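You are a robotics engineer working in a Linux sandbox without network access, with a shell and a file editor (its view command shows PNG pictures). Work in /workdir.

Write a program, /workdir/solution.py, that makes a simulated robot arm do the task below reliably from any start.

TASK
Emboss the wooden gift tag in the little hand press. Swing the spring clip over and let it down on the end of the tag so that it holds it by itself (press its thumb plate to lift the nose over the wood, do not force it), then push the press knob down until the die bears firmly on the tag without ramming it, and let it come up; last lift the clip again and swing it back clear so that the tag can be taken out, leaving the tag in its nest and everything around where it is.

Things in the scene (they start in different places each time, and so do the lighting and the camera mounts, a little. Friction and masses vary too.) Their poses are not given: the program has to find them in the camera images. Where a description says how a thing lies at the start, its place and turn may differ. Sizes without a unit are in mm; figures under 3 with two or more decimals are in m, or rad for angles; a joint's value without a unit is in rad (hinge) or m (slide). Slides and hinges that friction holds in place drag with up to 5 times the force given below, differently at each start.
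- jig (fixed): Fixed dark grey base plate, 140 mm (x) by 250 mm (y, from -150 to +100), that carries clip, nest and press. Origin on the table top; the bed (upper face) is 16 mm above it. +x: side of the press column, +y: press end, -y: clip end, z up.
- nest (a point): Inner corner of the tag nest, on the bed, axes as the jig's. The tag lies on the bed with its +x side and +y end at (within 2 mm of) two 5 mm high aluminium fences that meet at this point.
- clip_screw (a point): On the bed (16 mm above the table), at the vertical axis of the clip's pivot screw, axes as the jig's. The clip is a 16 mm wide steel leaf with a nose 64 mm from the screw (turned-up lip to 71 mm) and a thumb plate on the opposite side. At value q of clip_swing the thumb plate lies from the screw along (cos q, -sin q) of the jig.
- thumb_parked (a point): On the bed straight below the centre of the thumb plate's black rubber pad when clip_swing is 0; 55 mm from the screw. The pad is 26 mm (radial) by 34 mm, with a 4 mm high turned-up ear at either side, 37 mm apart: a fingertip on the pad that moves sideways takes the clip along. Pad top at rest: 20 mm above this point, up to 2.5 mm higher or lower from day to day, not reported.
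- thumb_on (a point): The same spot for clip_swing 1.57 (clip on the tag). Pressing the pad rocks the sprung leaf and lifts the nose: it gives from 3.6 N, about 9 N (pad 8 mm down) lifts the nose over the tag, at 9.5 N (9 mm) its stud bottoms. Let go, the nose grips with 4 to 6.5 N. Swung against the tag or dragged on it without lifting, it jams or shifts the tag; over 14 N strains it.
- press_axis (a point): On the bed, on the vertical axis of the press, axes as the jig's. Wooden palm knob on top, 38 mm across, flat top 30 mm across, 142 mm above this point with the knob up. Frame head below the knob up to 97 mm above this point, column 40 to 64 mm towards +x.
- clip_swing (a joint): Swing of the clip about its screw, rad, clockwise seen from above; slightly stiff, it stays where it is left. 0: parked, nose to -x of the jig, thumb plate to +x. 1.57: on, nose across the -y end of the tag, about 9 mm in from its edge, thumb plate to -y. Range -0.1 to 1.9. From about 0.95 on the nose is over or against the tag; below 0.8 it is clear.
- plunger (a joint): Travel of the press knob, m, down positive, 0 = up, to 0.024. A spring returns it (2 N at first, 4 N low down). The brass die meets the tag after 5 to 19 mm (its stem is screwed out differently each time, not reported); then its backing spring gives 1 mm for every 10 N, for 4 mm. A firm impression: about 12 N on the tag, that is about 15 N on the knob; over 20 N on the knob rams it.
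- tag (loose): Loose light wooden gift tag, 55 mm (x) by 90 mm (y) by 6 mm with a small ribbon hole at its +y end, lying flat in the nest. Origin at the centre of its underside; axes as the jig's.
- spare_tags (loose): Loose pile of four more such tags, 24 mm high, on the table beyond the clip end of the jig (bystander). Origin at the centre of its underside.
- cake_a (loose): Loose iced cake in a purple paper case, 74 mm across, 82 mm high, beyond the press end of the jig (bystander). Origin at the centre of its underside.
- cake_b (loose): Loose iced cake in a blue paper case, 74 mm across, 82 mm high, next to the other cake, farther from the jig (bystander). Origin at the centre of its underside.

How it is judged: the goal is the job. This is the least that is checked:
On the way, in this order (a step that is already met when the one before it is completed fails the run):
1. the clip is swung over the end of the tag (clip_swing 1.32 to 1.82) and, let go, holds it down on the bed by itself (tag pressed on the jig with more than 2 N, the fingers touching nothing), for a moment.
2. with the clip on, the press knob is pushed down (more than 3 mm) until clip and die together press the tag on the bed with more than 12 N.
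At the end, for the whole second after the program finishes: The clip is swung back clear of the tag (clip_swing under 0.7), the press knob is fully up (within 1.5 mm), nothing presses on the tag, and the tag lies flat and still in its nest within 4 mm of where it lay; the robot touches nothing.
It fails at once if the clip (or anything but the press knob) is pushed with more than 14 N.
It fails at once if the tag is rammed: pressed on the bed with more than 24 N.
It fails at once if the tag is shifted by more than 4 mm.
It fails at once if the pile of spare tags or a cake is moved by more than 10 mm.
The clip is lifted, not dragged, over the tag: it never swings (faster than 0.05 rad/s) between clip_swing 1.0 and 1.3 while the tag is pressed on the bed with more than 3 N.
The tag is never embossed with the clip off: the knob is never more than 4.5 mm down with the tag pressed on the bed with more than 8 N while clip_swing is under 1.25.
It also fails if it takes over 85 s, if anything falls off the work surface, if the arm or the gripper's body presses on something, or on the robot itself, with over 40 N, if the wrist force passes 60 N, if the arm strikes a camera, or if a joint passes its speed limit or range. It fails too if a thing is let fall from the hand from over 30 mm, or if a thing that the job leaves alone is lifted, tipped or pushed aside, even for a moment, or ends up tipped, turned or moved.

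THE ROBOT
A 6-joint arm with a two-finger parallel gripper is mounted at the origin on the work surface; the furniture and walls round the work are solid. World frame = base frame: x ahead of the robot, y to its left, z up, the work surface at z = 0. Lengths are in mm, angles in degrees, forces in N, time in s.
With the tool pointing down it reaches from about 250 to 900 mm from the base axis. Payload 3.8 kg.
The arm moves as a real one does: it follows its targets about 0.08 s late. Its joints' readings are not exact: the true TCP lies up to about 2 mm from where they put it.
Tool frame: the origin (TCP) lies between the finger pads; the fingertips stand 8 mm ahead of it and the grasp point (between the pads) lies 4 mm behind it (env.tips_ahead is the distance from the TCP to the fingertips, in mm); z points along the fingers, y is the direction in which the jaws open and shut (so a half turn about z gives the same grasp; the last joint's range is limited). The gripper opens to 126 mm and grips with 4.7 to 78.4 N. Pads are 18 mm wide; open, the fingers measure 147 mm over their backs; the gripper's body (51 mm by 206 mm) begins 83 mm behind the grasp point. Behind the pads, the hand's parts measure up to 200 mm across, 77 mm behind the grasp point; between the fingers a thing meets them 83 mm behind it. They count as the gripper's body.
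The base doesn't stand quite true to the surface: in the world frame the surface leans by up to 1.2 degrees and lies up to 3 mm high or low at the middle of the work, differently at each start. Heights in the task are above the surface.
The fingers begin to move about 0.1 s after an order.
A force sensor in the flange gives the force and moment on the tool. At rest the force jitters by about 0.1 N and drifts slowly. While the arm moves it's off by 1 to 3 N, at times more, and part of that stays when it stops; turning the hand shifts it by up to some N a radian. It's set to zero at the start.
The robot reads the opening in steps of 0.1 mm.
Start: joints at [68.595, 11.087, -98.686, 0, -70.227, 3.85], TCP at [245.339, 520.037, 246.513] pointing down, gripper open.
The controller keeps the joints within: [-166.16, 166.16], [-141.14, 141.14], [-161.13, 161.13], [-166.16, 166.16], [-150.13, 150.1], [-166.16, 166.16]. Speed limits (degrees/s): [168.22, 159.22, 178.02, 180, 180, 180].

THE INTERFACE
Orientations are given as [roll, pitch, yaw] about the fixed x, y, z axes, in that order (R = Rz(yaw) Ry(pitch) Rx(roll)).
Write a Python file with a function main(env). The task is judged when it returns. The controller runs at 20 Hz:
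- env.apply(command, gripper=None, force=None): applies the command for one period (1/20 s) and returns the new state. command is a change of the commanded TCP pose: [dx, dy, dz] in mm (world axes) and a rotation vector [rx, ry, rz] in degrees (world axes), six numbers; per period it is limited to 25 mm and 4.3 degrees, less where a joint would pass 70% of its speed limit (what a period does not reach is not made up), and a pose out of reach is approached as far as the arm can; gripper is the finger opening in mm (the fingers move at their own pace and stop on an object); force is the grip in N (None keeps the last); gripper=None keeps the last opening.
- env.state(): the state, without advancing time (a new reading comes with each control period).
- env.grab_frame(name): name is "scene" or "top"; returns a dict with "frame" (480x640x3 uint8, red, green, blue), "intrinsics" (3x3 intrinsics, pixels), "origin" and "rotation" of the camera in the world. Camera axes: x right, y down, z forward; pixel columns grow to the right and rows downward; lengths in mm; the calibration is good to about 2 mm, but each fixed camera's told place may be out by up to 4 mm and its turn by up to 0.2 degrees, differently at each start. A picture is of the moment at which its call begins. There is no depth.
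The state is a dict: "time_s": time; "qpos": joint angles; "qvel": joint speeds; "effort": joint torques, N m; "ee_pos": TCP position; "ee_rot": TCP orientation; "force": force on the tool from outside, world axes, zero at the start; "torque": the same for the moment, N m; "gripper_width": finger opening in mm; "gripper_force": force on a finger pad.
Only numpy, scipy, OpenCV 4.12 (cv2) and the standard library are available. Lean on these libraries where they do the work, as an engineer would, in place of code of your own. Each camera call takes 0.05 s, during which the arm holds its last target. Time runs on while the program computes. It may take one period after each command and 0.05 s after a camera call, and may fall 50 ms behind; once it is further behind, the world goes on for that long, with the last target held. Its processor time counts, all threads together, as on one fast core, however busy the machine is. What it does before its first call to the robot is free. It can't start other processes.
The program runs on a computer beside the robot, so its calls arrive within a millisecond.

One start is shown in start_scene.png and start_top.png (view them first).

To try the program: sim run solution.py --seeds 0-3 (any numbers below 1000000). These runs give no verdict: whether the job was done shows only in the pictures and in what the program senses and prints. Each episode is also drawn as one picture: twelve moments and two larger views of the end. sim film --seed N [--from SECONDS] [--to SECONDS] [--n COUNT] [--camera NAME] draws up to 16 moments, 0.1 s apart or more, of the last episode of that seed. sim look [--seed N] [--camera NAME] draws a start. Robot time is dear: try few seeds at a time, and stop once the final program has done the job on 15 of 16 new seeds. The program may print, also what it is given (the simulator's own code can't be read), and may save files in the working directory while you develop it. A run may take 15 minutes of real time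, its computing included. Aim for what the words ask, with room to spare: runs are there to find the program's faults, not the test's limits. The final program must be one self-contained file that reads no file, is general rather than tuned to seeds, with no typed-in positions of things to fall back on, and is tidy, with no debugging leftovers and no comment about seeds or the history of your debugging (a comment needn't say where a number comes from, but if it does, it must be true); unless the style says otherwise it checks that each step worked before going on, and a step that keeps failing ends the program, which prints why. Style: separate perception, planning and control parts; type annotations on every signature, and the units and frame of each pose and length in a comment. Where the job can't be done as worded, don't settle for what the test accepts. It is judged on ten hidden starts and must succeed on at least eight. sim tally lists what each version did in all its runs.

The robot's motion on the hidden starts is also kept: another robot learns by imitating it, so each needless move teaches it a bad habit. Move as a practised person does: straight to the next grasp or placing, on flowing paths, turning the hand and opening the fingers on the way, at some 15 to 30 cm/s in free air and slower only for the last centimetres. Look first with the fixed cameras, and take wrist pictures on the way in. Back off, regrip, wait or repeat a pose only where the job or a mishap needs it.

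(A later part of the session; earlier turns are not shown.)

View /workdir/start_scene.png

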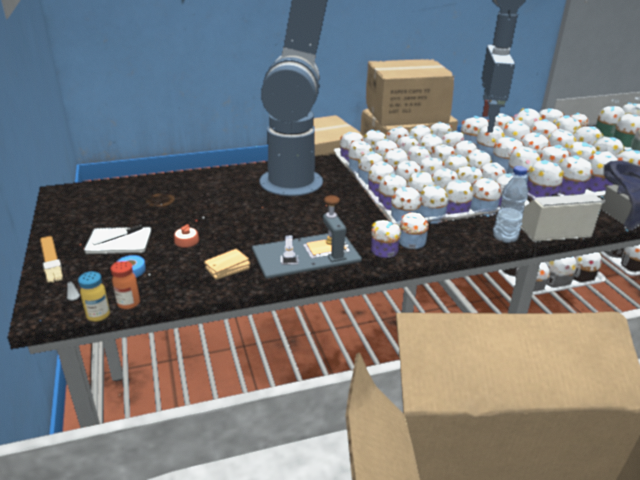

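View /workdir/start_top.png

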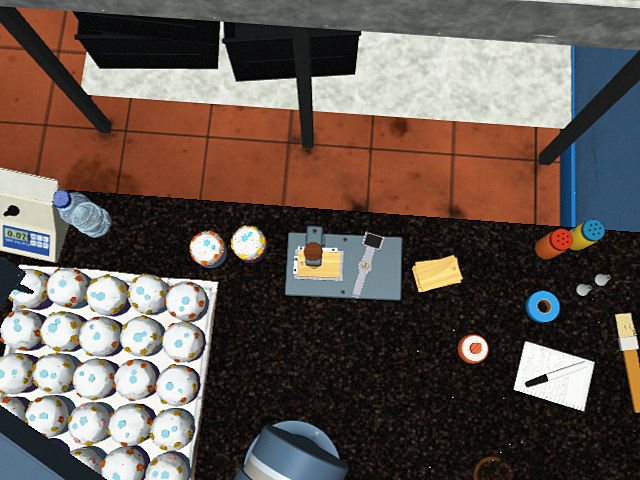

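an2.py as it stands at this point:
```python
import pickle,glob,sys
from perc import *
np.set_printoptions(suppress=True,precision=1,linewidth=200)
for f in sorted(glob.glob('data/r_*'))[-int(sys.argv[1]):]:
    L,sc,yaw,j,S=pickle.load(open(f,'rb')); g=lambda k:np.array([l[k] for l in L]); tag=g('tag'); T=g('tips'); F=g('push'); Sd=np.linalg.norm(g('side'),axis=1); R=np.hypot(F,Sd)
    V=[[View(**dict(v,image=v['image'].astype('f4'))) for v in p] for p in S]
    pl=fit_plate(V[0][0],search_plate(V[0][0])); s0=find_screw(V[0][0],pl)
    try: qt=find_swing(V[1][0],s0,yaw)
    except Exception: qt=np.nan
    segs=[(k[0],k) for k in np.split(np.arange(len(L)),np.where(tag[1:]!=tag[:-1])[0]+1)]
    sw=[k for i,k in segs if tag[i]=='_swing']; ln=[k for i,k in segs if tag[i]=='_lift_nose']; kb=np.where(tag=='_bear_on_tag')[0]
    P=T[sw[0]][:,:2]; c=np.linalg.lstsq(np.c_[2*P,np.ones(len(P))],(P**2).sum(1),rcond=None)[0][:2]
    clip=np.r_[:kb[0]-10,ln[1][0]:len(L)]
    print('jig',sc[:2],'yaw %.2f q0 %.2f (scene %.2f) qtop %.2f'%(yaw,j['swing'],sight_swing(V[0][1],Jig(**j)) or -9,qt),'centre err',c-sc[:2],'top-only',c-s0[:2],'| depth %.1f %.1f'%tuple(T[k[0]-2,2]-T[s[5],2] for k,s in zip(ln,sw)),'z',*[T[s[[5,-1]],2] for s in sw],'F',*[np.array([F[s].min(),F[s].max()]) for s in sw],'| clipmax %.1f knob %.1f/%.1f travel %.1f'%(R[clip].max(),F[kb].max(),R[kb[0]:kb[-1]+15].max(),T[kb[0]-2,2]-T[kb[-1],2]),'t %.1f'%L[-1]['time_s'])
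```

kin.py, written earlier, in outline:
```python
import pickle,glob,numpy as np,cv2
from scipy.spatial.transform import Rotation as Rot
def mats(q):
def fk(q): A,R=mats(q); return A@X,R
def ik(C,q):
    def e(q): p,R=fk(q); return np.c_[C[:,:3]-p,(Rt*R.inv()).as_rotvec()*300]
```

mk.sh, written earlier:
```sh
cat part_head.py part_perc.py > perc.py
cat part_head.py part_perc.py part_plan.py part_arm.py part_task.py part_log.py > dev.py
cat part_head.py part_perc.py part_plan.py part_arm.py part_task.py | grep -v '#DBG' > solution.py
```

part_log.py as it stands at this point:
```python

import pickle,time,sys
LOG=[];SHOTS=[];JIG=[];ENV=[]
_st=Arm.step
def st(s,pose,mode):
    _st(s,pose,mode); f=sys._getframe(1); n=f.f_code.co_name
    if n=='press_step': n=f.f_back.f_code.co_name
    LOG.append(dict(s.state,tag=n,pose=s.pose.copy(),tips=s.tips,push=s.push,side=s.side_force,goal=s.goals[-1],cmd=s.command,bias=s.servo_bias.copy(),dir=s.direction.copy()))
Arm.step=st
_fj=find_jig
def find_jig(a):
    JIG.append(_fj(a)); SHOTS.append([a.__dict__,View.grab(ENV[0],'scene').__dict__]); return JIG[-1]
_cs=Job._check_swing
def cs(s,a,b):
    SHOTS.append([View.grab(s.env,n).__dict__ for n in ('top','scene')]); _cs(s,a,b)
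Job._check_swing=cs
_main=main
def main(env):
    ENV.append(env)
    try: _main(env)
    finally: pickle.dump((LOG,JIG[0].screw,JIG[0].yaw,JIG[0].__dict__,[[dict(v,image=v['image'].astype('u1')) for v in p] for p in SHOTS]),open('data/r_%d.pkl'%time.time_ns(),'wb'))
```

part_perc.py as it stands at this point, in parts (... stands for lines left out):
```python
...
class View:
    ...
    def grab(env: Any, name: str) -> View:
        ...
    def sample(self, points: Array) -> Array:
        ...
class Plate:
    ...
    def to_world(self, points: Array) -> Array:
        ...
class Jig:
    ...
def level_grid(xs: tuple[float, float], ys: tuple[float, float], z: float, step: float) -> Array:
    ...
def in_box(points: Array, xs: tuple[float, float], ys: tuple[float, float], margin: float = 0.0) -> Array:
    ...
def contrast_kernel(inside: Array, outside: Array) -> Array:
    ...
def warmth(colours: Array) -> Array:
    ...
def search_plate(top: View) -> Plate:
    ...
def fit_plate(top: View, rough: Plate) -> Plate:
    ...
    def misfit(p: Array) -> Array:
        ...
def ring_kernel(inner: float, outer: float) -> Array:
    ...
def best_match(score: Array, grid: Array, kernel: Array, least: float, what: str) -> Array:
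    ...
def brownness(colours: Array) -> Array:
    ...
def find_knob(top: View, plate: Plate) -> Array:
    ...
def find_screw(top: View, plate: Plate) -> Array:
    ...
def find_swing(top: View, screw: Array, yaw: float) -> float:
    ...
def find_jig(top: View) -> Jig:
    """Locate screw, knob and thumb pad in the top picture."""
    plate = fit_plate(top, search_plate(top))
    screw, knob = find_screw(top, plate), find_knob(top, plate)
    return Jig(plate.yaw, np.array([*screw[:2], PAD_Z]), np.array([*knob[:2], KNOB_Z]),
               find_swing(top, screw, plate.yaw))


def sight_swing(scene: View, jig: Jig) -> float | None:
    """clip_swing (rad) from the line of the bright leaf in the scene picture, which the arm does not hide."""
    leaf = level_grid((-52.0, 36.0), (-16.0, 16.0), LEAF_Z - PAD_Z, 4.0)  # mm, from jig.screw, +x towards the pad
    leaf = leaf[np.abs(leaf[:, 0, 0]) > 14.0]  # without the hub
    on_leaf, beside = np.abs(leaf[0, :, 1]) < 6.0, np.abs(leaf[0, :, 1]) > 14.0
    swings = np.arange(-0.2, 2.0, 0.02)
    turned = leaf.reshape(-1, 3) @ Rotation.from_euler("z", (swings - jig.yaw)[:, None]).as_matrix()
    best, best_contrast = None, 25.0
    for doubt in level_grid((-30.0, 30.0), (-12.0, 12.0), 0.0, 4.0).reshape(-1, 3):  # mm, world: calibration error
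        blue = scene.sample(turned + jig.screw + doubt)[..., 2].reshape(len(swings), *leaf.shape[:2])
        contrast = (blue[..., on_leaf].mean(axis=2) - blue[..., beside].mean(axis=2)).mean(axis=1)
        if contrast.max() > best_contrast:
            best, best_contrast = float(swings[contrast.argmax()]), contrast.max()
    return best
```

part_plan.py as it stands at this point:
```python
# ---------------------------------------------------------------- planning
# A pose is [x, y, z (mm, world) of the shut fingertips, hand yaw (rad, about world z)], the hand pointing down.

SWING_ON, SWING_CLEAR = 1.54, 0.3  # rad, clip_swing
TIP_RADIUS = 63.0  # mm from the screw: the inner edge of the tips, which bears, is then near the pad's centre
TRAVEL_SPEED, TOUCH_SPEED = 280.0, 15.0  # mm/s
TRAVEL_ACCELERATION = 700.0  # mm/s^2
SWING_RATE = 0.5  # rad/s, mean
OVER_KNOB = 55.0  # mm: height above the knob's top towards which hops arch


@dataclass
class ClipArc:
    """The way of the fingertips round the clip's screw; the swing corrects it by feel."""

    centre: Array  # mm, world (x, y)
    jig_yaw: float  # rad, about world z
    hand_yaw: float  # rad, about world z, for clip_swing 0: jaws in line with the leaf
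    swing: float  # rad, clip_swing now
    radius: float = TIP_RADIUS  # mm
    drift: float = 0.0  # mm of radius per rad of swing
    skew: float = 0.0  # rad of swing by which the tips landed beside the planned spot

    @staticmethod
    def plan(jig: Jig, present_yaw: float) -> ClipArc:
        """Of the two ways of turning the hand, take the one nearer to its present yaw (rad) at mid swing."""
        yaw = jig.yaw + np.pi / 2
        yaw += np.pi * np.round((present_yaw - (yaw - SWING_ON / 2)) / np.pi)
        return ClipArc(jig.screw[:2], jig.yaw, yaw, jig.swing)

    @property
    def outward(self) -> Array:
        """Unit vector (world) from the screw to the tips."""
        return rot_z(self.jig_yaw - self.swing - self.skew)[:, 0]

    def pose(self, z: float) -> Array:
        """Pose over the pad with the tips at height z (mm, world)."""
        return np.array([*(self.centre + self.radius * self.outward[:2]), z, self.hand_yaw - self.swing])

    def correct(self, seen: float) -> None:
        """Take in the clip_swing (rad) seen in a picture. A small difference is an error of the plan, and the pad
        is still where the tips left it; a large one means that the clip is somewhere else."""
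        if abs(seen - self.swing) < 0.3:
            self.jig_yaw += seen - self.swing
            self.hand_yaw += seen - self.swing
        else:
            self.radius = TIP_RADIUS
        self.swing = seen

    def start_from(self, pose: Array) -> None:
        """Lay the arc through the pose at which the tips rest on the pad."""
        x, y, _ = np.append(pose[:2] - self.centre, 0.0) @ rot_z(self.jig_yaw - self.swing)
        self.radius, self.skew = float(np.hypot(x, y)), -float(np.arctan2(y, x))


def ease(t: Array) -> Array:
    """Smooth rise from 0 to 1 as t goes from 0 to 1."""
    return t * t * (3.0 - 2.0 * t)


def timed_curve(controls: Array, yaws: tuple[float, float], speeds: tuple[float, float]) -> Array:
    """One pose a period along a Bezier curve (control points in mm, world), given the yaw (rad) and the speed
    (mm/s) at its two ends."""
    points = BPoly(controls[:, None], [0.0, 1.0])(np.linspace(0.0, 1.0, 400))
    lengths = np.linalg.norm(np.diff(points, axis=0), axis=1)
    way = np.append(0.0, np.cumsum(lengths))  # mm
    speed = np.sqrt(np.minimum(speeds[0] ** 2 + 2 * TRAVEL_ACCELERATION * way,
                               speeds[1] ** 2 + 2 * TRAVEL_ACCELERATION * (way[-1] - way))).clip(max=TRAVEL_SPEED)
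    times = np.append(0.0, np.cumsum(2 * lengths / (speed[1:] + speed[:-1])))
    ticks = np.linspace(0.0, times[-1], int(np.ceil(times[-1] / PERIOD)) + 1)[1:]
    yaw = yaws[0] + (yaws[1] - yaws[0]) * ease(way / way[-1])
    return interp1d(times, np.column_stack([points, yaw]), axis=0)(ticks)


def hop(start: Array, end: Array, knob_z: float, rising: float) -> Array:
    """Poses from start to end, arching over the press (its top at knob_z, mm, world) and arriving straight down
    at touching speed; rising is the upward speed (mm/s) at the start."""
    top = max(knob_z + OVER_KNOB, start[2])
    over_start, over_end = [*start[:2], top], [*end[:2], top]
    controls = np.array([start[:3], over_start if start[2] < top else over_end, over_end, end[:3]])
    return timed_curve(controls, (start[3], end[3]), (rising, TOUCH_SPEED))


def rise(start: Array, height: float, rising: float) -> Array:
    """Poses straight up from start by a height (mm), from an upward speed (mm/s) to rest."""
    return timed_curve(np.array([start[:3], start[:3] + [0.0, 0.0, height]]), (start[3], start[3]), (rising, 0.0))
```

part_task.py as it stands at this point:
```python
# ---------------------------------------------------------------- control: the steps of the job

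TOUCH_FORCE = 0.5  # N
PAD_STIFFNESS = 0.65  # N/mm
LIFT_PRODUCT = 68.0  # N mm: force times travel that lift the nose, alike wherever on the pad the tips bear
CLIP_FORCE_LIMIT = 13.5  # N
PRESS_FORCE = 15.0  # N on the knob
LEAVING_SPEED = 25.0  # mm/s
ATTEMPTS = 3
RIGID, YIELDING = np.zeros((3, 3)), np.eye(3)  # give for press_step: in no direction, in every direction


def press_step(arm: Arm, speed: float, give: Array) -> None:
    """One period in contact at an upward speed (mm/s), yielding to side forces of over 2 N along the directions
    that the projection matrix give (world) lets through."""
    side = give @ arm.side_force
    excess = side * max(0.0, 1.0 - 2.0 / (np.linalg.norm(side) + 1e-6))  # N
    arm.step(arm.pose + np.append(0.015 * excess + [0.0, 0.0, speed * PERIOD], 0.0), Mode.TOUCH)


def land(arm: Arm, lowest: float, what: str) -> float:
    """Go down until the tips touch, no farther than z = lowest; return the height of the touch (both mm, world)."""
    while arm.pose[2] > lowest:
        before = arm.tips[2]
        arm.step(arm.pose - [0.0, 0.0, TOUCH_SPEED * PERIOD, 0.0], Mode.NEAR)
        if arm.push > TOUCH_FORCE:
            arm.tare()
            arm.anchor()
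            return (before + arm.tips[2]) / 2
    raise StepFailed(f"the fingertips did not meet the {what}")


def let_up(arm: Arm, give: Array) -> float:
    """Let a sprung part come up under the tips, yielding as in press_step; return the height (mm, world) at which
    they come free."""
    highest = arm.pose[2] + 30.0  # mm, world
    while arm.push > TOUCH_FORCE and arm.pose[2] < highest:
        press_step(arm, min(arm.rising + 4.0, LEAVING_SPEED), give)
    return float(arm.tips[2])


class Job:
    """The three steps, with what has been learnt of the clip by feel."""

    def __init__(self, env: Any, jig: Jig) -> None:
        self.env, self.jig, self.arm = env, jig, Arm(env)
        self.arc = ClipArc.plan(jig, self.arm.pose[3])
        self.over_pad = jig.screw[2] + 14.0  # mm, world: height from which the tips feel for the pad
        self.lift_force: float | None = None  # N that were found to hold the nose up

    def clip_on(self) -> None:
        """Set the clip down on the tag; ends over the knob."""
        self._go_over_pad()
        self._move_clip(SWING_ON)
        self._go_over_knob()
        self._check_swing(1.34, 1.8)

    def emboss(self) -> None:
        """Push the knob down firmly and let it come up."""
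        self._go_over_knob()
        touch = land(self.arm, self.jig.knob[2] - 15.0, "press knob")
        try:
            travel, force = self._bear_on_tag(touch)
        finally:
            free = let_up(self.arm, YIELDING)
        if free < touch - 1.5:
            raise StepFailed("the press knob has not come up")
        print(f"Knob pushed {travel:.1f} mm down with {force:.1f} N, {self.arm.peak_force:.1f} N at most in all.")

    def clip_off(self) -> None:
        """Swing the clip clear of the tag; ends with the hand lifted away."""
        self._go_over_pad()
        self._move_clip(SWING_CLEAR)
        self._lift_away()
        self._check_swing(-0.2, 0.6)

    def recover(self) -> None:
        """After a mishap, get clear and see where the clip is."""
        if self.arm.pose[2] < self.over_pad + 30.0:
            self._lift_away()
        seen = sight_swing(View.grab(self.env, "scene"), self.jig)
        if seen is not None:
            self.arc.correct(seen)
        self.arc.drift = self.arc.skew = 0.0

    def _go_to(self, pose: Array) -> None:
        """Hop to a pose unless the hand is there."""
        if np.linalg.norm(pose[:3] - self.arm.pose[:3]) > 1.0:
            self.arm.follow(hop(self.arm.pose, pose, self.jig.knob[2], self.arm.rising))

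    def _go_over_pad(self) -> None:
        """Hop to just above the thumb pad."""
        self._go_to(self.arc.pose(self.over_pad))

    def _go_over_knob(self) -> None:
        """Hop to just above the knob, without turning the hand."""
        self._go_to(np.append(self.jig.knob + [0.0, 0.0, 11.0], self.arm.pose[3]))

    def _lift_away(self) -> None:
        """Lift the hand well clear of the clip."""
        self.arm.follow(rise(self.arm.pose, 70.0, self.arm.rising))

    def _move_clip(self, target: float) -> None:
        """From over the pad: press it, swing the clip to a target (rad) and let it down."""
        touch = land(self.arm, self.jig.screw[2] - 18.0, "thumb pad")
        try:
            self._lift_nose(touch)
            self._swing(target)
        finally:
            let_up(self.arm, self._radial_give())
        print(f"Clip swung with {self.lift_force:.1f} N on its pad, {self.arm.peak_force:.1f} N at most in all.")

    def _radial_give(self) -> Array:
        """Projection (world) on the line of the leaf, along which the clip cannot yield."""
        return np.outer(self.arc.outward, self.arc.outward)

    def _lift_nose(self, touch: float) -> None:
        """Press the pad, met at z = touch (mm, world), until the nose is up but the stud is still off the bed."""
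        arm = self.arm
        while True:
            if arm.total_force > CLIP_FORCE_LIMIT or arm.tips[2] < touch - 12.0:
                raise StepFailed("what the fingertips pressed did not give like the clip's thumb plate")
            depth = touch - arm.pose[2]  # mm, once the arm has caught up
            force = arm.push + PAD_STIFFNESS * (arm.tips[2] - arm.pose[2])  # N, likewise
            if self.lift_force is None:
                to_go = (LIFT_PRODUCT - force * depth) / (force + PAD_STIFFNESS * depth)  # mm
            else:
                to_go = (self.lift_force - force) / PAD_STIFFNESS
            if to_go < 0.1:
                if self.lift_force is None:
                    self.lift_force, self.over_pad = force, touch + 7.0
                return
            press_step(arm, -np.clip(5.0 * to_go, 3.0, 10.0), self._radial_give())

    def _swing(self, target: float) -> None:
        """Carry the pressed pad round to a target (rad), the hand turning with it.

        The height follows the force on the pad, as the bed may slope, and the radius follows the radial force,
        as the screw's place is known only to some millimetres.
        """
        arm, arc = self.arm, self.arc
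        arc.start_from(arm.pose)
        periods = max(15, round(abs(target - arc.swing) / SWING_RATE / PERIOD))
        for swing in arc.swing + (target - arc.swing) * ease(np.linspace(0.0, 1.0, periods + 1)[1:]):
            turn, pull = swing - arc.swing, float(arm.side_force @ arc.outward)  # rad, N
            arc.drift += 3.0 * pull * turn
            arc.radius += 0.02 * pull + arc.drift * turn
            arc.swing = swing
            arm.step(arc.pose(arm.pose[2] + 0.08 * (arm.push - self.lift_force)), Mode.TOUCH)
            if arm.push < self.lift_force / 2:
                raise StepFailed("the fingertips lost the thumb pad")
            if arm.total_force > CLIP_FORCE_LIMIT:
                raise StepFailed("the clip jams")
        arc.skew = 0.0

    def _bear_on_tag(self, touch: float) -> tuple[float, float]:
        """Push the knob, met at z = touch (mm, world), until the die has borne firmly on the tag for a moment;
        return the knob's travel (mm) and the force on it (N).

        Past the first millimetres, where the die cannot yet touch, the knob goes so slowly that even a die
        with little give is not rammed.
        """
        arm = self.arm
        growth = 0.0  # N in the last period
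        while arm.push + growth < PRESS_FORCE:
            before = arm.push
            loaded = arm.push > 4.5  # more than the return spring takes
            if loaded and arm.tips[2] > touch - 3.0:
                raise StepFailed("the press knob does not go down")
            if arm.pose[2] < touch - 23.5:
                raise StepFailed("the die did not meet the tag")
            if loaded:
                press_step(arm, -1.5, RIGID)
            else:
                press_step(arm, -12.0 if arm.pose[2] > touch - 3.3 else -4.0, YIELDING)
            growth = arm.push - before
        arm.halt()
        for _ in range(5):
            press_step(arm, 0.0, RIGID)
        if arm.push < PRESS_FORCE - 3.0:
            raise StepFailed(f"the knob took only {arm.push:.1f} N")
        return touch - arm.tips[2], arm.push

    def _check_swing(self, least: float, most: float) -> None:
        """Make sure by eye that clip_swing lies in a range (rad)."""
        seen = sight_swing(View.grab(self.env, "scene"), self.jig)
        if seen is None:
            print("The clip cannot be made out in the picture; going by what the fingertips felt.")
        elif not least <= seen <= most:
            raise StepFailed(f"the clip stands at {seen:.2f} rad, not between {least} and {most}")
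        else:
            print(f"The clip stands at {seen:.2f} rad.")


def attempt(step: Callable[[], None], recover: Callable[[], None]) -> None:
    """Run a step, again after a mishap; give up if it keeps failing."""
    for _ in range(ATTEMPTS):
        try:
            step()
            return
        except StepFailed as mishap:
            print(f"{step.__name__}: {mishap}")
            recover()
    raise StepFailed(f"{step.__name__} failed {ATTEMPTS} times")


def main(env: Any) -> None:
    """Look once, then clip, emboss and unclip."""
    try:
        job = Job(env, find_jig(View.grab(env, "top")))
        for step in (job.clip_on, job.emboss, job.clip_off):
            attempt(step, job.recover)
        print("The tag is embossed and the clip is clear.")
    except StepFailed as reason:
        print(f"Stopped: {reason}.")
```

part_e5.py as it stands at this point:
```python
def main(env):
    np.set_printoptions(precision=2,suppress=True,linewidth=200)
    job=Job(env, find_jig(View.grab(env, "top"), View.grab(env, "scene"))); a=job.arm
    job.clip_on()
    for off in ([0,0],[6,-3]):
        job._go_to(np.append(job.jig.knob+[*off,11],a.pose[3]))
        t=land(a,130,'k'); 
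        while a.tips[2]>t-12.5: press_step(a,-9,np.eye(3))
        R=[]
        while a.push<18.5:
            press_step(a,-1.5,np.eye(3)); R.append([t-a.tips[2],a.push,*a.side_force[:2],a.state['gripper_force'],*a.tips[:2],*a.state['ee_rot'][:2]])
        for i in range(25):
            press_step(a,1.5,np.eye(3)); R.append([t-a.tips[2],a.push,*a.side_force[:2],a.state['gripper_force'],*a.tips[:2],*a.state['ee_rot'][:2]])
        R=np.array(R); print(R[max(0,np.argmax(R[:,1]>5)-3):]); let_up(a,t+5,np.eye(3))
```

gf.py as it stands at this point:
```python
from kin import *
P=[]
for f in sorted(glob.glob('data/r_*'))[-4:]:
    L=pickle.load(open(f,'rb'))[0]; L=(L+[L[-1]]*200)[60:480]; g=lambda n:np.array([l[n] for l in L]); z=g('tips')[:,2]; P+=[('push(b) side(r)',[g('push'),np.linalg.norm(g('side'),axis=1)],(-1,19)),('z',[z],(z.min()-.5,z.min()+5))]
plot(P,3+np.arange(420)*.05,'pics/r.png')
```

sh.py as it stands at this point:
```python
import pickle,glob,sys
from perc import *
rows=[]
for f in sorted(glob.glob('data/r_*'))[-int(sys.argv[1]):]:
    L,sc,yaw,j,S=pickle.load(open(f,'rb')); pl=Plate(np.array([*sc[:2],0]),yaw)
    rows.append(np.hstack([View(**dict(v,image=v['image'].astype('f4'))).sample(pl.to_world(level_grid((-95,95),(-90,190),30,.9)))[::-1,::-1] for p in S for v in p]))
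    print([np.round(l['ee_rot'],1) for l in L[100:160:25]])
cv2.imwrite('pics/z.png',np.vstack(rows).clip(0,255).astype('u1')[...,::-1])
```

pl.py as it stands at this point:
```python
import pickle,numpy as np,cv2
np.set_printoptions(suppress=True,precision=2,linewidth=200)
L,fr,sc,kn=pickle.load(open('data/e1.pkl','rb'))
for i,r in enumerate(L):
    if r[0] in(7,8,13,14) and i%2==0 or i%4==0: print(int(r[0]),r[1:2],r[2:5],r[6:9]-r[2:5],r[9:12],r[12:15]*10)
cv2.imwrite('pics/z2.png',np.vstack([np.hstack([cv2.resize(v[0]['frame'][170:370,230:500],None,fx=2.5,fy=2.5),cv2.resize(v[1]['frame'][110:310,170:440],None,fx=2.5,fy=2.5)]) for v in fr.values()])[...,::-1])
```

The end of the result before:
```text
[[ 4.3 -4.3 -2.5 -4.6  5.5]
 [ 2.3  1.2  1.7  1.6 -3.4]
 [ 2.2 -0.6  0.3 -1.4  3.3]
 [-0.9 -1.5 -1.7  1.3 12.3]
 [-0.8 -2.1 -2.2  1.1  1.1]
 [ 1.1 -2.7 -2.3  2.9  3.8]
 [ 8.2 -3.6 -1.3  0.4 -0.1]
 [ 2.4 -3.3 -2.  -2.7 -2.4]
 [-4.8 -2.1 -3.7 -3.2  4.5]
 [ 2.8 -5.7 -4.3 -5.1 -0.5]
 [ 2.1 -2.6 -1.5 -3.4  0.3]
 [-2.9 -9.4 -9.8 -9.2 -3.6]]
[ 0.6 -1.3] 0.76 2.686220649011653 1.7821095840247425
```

```bash
cd /workdir; python3 - <<'E'
s=open('part_perc.py').read()
a=s.index("def find_jig"); b=s.index("def sight_swing")
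s=s[:a]+'''def sideways_disagreement(scene: View, knob: Array) -> Array:
    """How far (mm, world) the scene camera sees the knob from a given place (mm, world), level and square to its
    line of sight; zero if it cannot make the knob out."""
    sight = (knob - scene.origin) / np.linalg.norm(knob - scene.origin)
    across = np.cross(sight, [0, 0, 1]) / np.linalg.norm(sight[:2])
    grid = knob + level_grid((-45.0, 45.0), (-45.0, 45.0), 0.0, 1.0) @ [np.cross(across, sight), across, sight]
    outline = np.linalg.norm(level_grid((-25.0, 25.0), (-25.0, 25.0), 0.0, 1.0) / [11.0, KNOB_RADIUS, 1.0], axis=-1)
    kernel = contrast_kernel(outline <= 1.0, (outline > 1.0) & (outline < 1.3))  # the knob seen aslant
    try:
        offset = (best_match(warmth(scene.sample(grid)), grid, kernel, 15.0, "press knob") - knob) @ across
    except StepFailed:
        return np.zeros(3)
    return offset * across if abs(offset) < 18.0 else np.zeros(3)


def find_jig(top: View, scene: View) -> Jig:
    """Locate screw, knob and thumb pad in the top picture; sideways, average their place with the scene camera's."""
    plate = fit_plate(top, search_plate(top))
    screw, knob = find_screw(top, plate), find_knob(top, plate)
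    shift = sideways_disagreement(scene, knob) / 2  # mm, world
    return Jig(plate.yaw, np.array([*screw[:2], PAD_Z]) + shift, np.array([*knob[:2], KNOB_Z]) + shift,
               find_swing(top, screw, plate.yaw))


'''+s[b:]
open('part_perc.py','w').write(s)
s=open('part_plan.py').read()
s=s.replace("    drift: float = 0.0  # mm of radius per rad of swing\n","").replace("rad of swing by which the tips landed beside the planned spot","rad of swing by which the tips stand beside the leaf's line")
s=s.replace("            self.radius = TIP_RADIUS\n","            self.radius, self.skew = TIP_RADIUS, 0.0\n")
s=s.replace('''-float(np.arctan2(y, x))
''','''-float(np.arctan2(y, x))

    def advance(self, swing: float, pull: float) -> None:
        """Go on to a clip_swing (rad), giving way to an outward pull (N) on the tips. A pull also shows that the
        screw lies farther along the way of travel than was thought, so the centre is moved that way."""
        here = self.pose(0.0)
        onward = np.cross(self.outward, [0, 0, 1]) * np.sign(swing - self.swing)  # unit vector, world
        self.centre = self.centre + 0.1 * pull * onward[:2]
        self.start_from(here)
        self.radius += 0.025 * pull
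        self.swing = swing
''')
s=s.replace("def ease(t: Array) -> Array:","def ease(t: Array | float) -> Array | float:")
open('part_plan.py','w').write(s)
s=open('part_task.py').read()
a=s.index("        periods = max(15"); b=s.index("            arm.step(arc.pose(arm.pose[2] + 0.08")
s=s[:a]+'''        start, progress = arc.swing, 0.0
        pace = PERIOD / max(0.75, abs(target - start) / SWING_RATE)  # share of the way per period
        while progress < 1.0:
            pull = float(arm.side_force @ arc.outward)  # N
            progress = min(1.0, progress + pace * np.clip((8.0 - abs(pull)) / 4.0, 0.3, 1.0))  # slower under strain
            arc.advance(start + (target - start) * ease(progress), pull)
'''+s[b:]
s=s.replace("        arc.skew = 0.0\n","").replace("        self.arc.drift = self.arc.skew = 0.0\n","").replace("and the radius follows the radial force","and the arc follows the radial force")
s=s.replace('find_jig(View.grab(env, "top"))','find_jig(View.grab(env, "top"), View.grab(env, "scene"))')
open('part_task.py','w').write(s)
s=open('part_log.py').read().replace("def find_jig(a):\n    JIG.append(_fj(a)); SHOTS.append([a.__dict__,View.grab(ENV[0],'scene').__dict__])","def find_jig(a,b):\n    JIG.append(_fj(a,b)); SHOTS.append([a.__dict__,b.__dict__])")
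s=s.replace("v['image'].astype('u1')","v['image'].clip(0,255).astype('u1')")
open('part_log.py','w').write(s)
E
sh mk.sh; for s in 103 11 4; do sim run dev.py --seeds $s | grep -v -e drawn -e '1 run' -e printed; done; python3 an2.py 3
cat > gf.py <<'E'
from kin import *
import sys
P=[]
for f in sorted(glob.glob('data/r_*'))[-int(sys.argv[1]):]:
    L,sc=pickle.load(open(f,'rb'))[:2]; L=(L+[L[-1]]*200)[60:480]; g=lambda n:np.array([l[n] for l in L]); d=g('tips')[:,:2]-sc[:2]; r=np.hypot(*d.T); u=d/r[:,None]; S=g('side'); P+=[('push(b) radial(r) tang(g)',[g('push'),(S[:,:2]*u).sum(1),S[:,0]*u[:,1]-S[:,1]*u[:,0]],(-8,17)),('r',[r],(52,76))]
plot(P,3+np.arange(420)*.05,'pics/r.png')
E
python3 gf.py 3
```

View /workdir/pics/r.png

```text
seed 103: ran (24.66 s, 0.06 s of it while the program computed)
  peaks (forces smoothed over 0.04 s; joint_speed as a share of its limit): {'wrist_N': 15.71, 'joint_speed': 0.28}
    Clip swung with 8.5 N on its pad, 10.3 N at most in all.
    The clip stands at 1.58 rad.
    Knob pushed 15.6 mm down with 15.1 N, 15.9 N at most in all.
    Clip swung with 8.5 N on its pad, 10.3 N at most in all.
    The clip stands at 0.30 rad.
    The tag is embossed and the clip is clear.
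seed 11: ran (23.62 s, 0.07 s of it while the program computed)
  peaks (forces smoothed over 0.04 s; joint_speed as a share of its limit): {'wrist_N': 16.13, 'joint_speed': 0.24}
    Clip swung with 8.9 N on its pad, 10.2 N at most in all.
    The clip stands at 1.58 rad.
    Knob pushed 15.9 mm down with 15.5 N, 16.4 N at most in all.
    Clip swung with 8.9 N on its pad, 10.0 N at most in all.
    The clip stands at 0.34 rad.
    The tag is embossed and the clip is clear.
seed 4: ran (21.82 s, 0.12 s of it while the program computed)
  peaks (forces smoothed over 0.04 s; joint_speed as a share of its limit): {'wrist_N': 16.14, 'joint_speed': 0.24}
    Clip swung with 9.0 N on its pad, 11.0 N at most in all.
    The clip stands at 1.66 rad.
    Knob pushed 11.6 mm down with 15.0 N, 16.2 N at most in all.
    Clip swung with 9.0 N on its pad, 10.2 N at most in all.
    The clip stands at 0.40 rad.
    The tag is embossed and the clip is clear.
jig [ 468.6 -256. ] yaw 0.03 q0 0.03 (scene 0.04) qtop 1.57 centre err [ 2.5 -6.1] top-only [  1.4 -10.6] | depth 8.1 4.4 z [25.8 24.8] [24.5 25. ] F [7.8 8.8] [8.1 9.3] | clipmax 10.3 knob 15.3/15.9 travel 15.9 t 23.2
jig [ 423.9 -198.1] yaw -0.13 q0 0.31 (scene 0.28) qtop 1.64 centre err [ 8.  -3.6] top-only [ 8.1 -3.4] | depth 7.6 2.8 z [26.3 25.5] [25.3 25.6] F [8.4 9.5] [8.7 9.4] | clipmax 10.2 knob 15.6/16.4 travel 16.2 t 22.2
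jig [ 461.  -105.8] yaw -0.12 q0 0.13 (scene 0.10) qtop 1.62 centre err [ 5.5 -2.4] top-only [ 4.8 -4.6] | depth 7.7 5.4 z [33.  33.4] [34.3 32.9] F [8.7 9.8] [7.9 9. ] | clipmax 11.0 knob 15.2/16.2 travel 12.0 t 20.3
```

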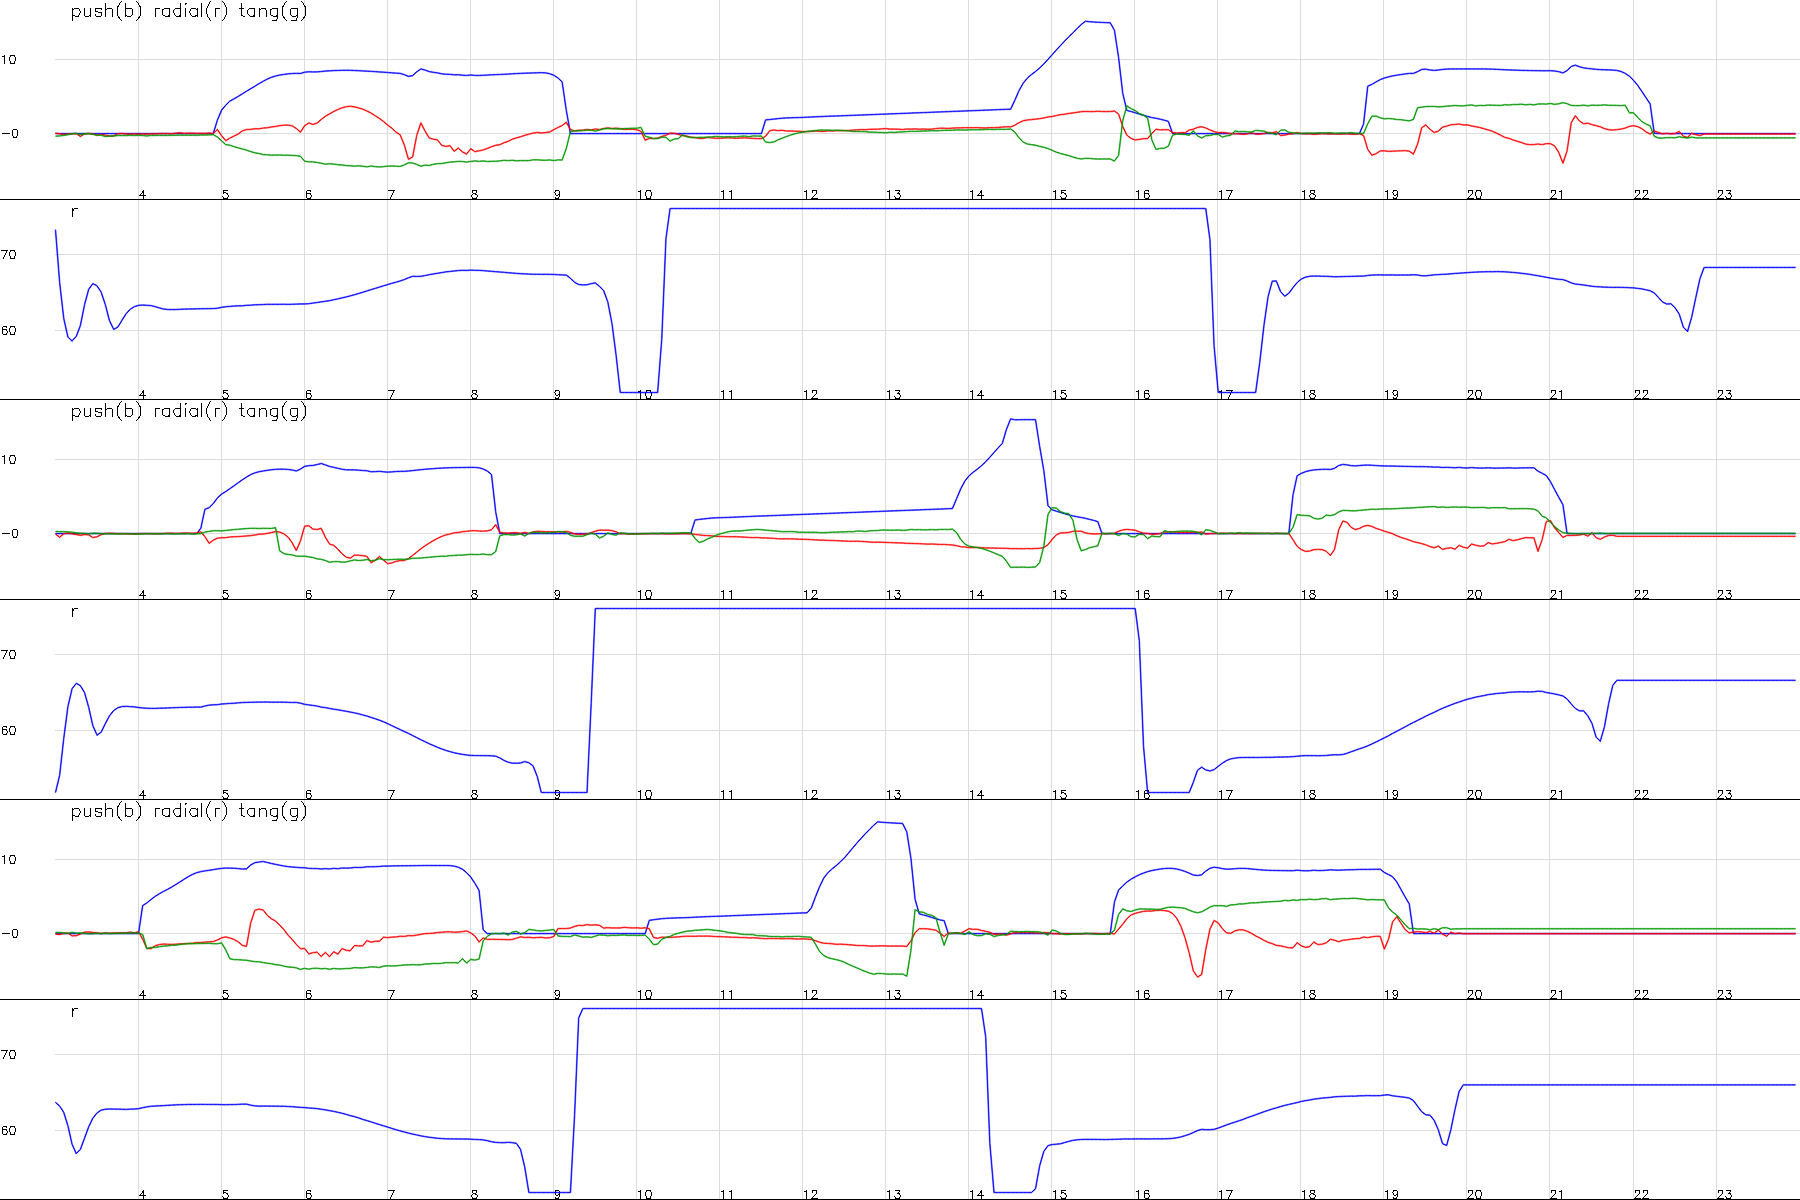

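```bash
cd /workdir; awk 'length>120' solution.py; grep -n -i -e seed -e dbg -e pickle -e drift solution.py; md5sum solution.py; for r in 200-203 204-207 208-211 212-215; do sim run solution.py --seeds $r; done > final.txt; grep -v -e printed -e drawn -e ' run$' final.txt | tr -d '\n' | sed 's/seed /\nseed /g' | sed -E "s/, [0-9.]+ s of it[^)]*//; s/peaks \([^)]*\)://; s/Clip swung with|on its pad|at most in all|The clip stands at|Knob pushed//g; s/ +/ /g"
```

```text
427:        """Force (N) with which the tips press, from the two finger pads: unlike the wrist's, it does not drift."""
432:        """Level force on the fingertips (N, world), from the wrist's moment, which drifts less than its force."""
b0a2de76cff3e726a68ab11f6cc057c9  solution.py

seed 200: ran (21.86 s) {'wrist_N': 15.66, 'joint_speed': 0.25} 8.3 N , 10.3 N . 1.54 rad. 11.0 mm down with 15.1 N, 15.8 N . 8.3 N , 9.7 N . 0.28 rad. The tag is embossed and the clip is clear.
seed 201: ran (24.56 s) {'wrist_N': 15.68, 'joint_speed': 0.24} 8.5 N , 10.4 N . 1.56 rad. 19.9 mm down with 14.8 N, 15.8 N . 8.5 N , 9.9 N . 0.32 rad. The tag is embossed and the clip is clear.
seed 202: ran (21.26 s) {'wrist_N': 15.94, 'joint_speed': 0.24} 7.9 N , 9.5 N . 1.52 rad. 7.1 mm down with 15.0 N, 16.1 N . 7.9 N , 8.9 N . 0.30 rad. The tag is embossed and the clip is clear.
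seed 203: ran (21.07 s) {'wrist_N': 15.97, 'joint_speed': 0.28} 8.5 N , 10.5 N . 1.62 rad. 7.6 mm down with 15.0 N, 16.1 N . 8.5 N , 10.0 N . 0.28 rad. The tag is embossed and the clip is clear.
seed 204: ran (20.66 s) {'wrist_N': 16.1, 'joint_speed': 0.26} 7.8 N , 9.4 N . 1.42 rad. 6.4 mm down with 15.2 N, 16.2 N . 7.8 N , 8.8 N . 0.26 rad. The tag is embossed and the clip is clear.
seed 205: ran (24.66 s) {'wrist_N': 15.85, 'joint_speed': 0.25} 8.4 N , 10.1 N . 1.54 rad. 19.3 mm down with 15.2 N, 16.1 N . 8.4 N , 9.6 N . 0.38 rad. The tag is embossed and the clip is clear.
seed 206: ran (21.5 s) {'wrist_N': 15.45, 'joint_speed': 0.26} 8.5 N , 9.6 N . 1.64 rad. 8.5 mm down with 15.0 N, 15.7 N . 8.5 N , 10.1 N . 0.30 rad. The tag is embossed and the clip is clear.
seed 207: ran (23.57 s) {'wrist_N': 15.75, 'joint_speed': 0.27} 9.0 N , 10.2 N . 1.74 rad. 18.7 mm down with 14.8 N, 15.9 N . 9.0 N , 10.1 N . 0.38 rad. The tag is embossed and the clip is clear.
seed 208: ran (21.07 s) {'wrist_N': 15.81, 'joint_speed': 0.25} 8.4 N , 10.1 N . 1.62 rad. 10.3 mm down with 14.8 N, 16.0 N . 8.4 N , 8.7 N . 0.30 rad. The tag is embossed and the clip is clear.
seed 209: ran (20.82 s) {'wrist_N': 16.17, 'joint_speed': 0.23} 8.4 N , 10.4 N . 1.60 rad. 10.4 mm down with 15.1 N, 16.3 N . 8.4 N , 10.0 N . 0.30 rad. The tag is embossed and the clip is clear.
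seed 210: ran (23.32 s) {'wrist_N': 15.96, 'joint_speed': 0.23} 7.8 N , 9.2 N . 1.46 rad. 15.6 mm down with 14.8 N, 16.1 N . 7.8 N , 8.2 N . 0.28 rad. The tag is embossed and the clip is clear.
seed 211: ran (21.47 s) {'wrist_N': 15.92, 'joint_speed': 0.26} 8.5 N , 9.8 N . 1.58 rad. 9.3 mm down with 14.8 N, 16.1 N . 8.5 N , 10.2 N . 0.30 rad. The tag is embossed and the clip is clear.
seed 212: ran (22.76 s) {'wrist_N': 15.77, 'joint_speed': 0.24} 7.9 N , 9.6 N . 1.60 rad. 14.4 mm down with 15.3 N, 16.0 N . 7.9 N , 8.7 N . 0.36 rad. The tag is embossed and the clip is clear.
seed 213: ran (20.02 s) {'wrist_N': 15.66, 'joint_speed': 0.26} 8.8 N , 10.9 N . 1.64 rad. 6.5 mm down with 14.8 N, 15.8 N . 8.8 N , 10.0 N . 0.34 rad. The tag is embossed and the clip is clear.
seed 214: ran (21.31 s) {'wrist_N': 16.09, 'joint_speed': 0.27} 8.5 N , 9.7 N . 1.64 rad. 8.2 mm down with 15.1 N, 16.3 N . 8.5 N , 9.2 N . 0.30 rad. The tag is embossed and the clip is clear.
seed 215: ran (22.26 s) {'wrist_N': 16.23, 'joint_speed': 0.24} 8.5 N , 11.8 N . 1.64 rad. 12.6 mm down with 14.9 N, 16.3 N . 8.5 N , 9.6 N . 0.38 rad. The tag is embossed and the clip is clear.
```

```bash
cd /workdir; python3 - <<'E'
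import cv2,re,numpy as np
fs=re.findall(r'picture: (\S+)',open('final.txt').read())
ims=[cv2.resize(cv2.imread(f)[850:970,770:1040],None,fx=1.8,fy=1.8,interpolation=cv2.INTER_CUBIC) for f in fs]
cv2.imwrite('pics/z.png',np.vstack([np.hstack(ims[i:i+4]) for i in range(0,16,4)]))
E
sim film --seed 207 --from 11 --to 11.1 --n 1 --camera top; sim film --seed 204 --from 11 --to 11.1 --n 1 --camera top; python3 - <<'E'
import cv2,glob,numpy as np
a=[cv2.imread(glob.glob('pics/part_*_%d.png'%s)[0]) for s in (207,204)]; print(a[0].shape); cv2.imwrite('pics/z2.png',np.hstack([cv2.resize(x[:,:],None,fx=1.5,fy=1.5) for x in a]))
E
sim tally | tail -20
```

View /workdir/pics/z.png

View /workdir/pics/z2.png

```text
picture: /workdir/pics/part_1_207.png
picture: /workdir/pics/part_2_204.png
(450, 1200, 3)
versions 1-7: 19 runs
version 8, dev.py: 4 runs, on seeds 0,2-3,6; peak wrist force 17 N, highest fall 0 mm, largest shift of a thing to be left alone 0 mm
version 9, dev.py: 5 runs, on seeds 10-14; peak wrist force 26 N, highest fall 0 mm, largest shift of a thing to be left alone 0 mm
version 10, fault.py: 1 runs, on seeds 15; peak wrist force 16 N, highest fall 0 mm, largest shift of a thing to be left alone 0 mm
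version 11, exp5.py: 1 runs, on seeds 11; peak wrist force 21 N, highest fall 0 mm, largest shift of a thing to be left alone 0 mm
version 12, dev.py: 4 runs, on seeds 2,4,10-11; peak wrist force 23 N, highest fall 0 mm, largest shift of a thing to be left alone 0 mm
version 13, dev.py: 2 runs, on seeds 2,10; peak wrist force 20 N, highest fall 0 mm, largest shift of a thing to be left alone 0 mm
version 14, solution.py: 1 runs, on seeds 10; peak wrist force 21 N, highest fall 0 mm, largest shift of a thing to be left alone 0 mm
version 15, dev.py: 3 runs, on seeds 3,10-11; peak wrist force 18 N, highest fall 0 mm, largest shift of a thing to be left alone 0 mm
version 16, solution.py: 8 runs, on seeds 100-107; peak wrist force 16 N, highest fall 0 mm, largest shift of a thing to be left alone 0 mm
version 17, dev.py: 1 runs, on seeds 103; peak wrist force 16 N, highest fall 0 mm, largest shift of a thing to be left alone 0 mm
version 18, dev.py: 3 runs, on seeds 4,11,103; peak wrist force 16 N, highest fall 0 mm, largest shift of a thing to be left alone 0 mm
version 19, solution.py as it stands: 16 runs, on seeds 200-215; peak wrist force 16 N, highest fall 0 mm, largest shift of a thing to be left alone 0 mm
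```

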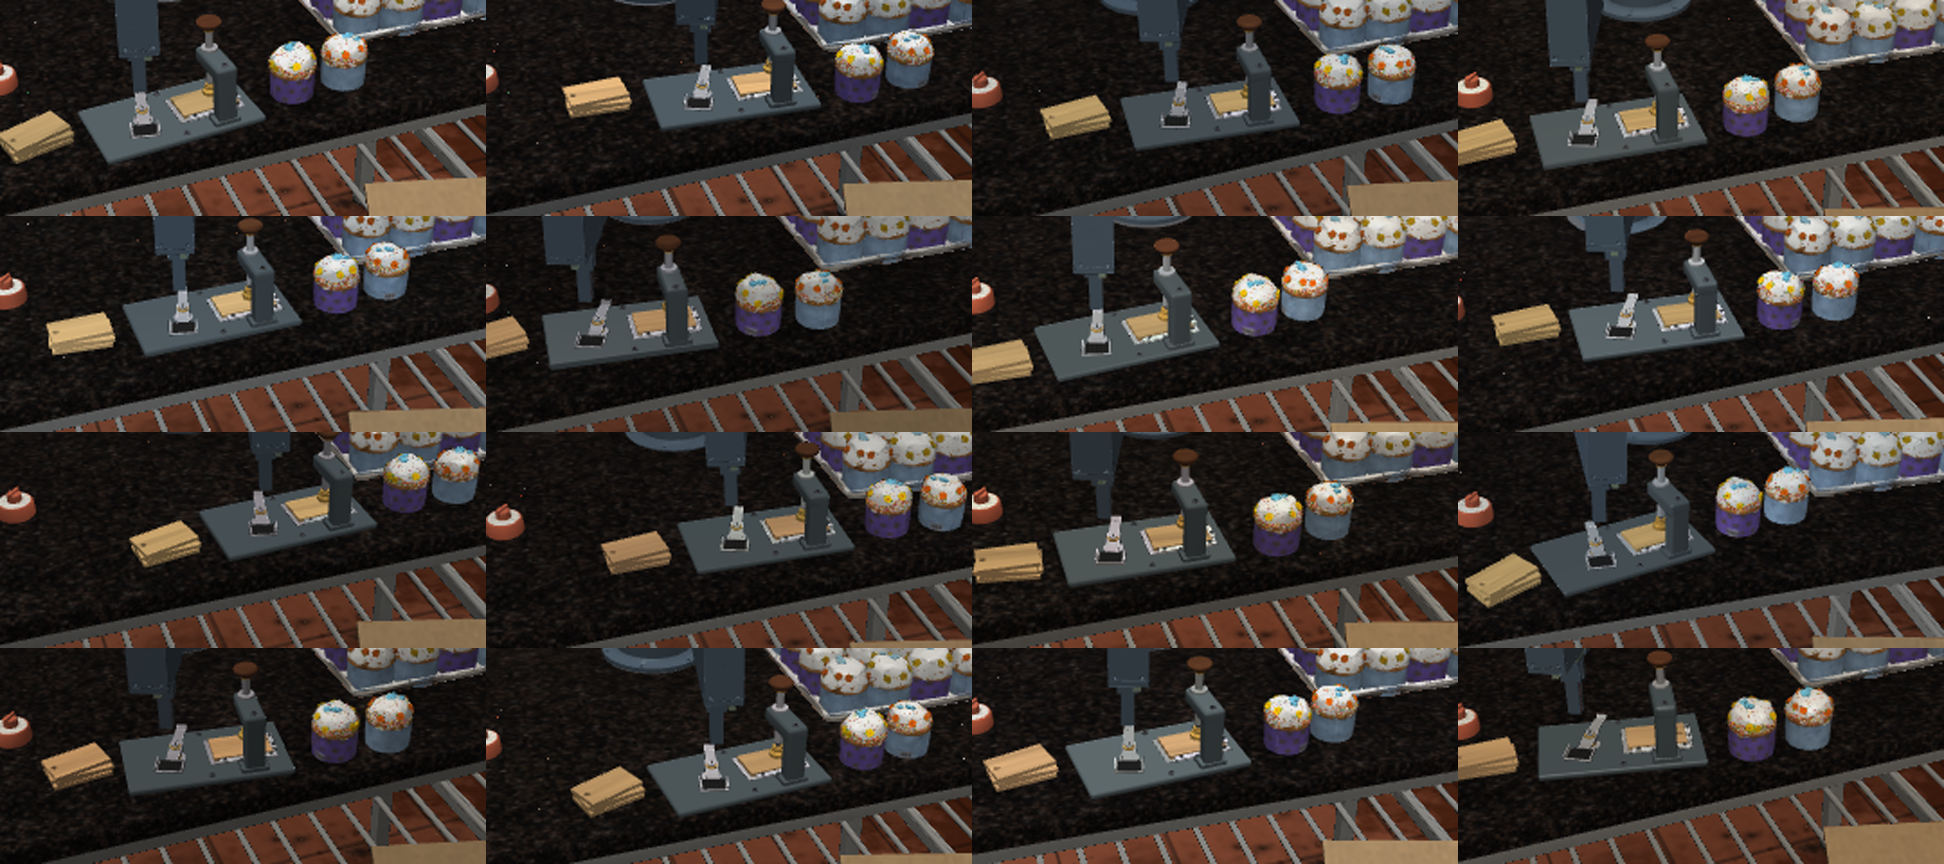

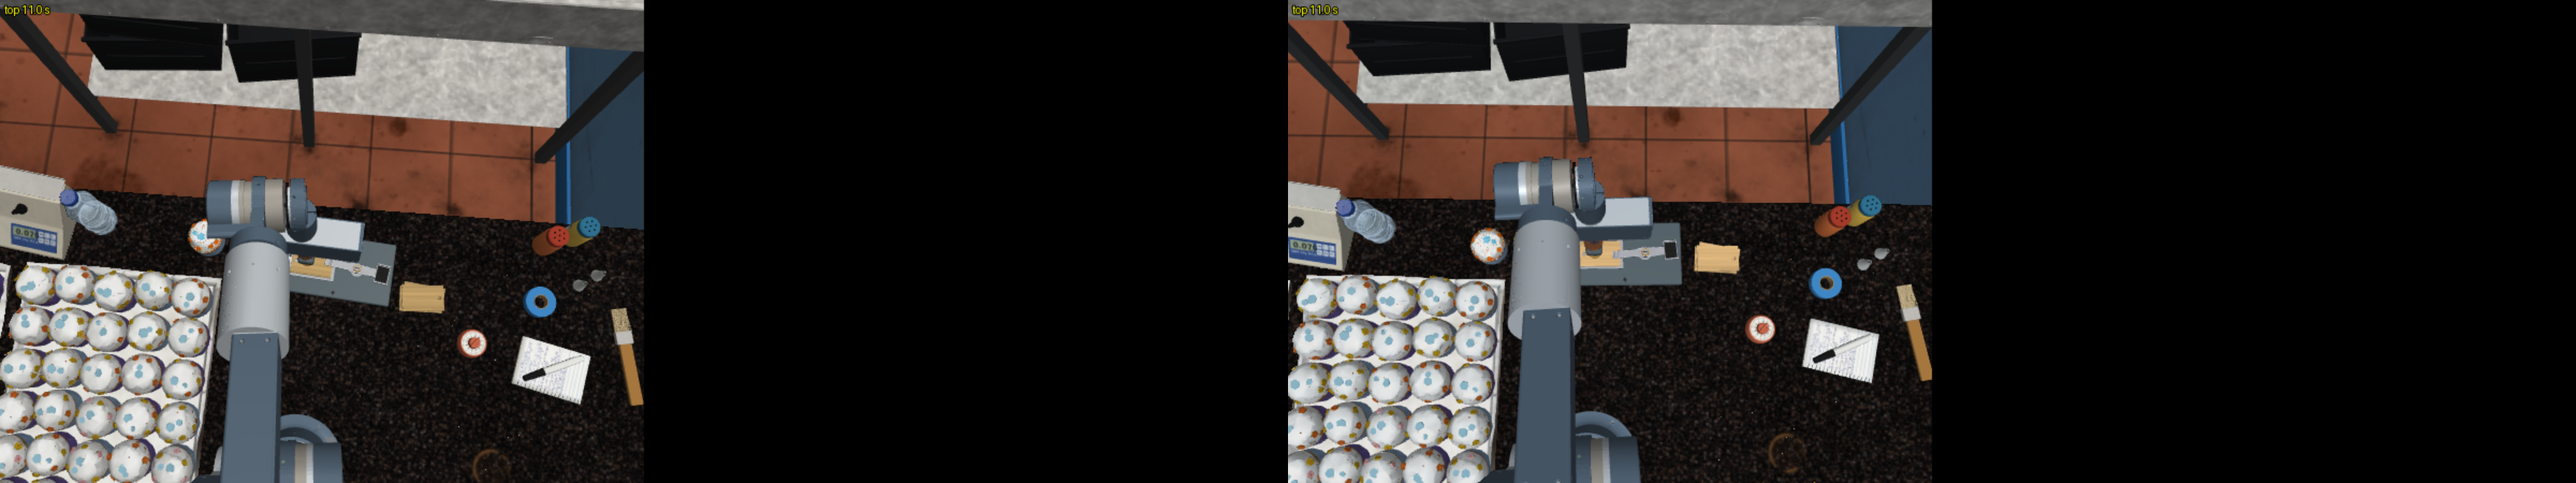

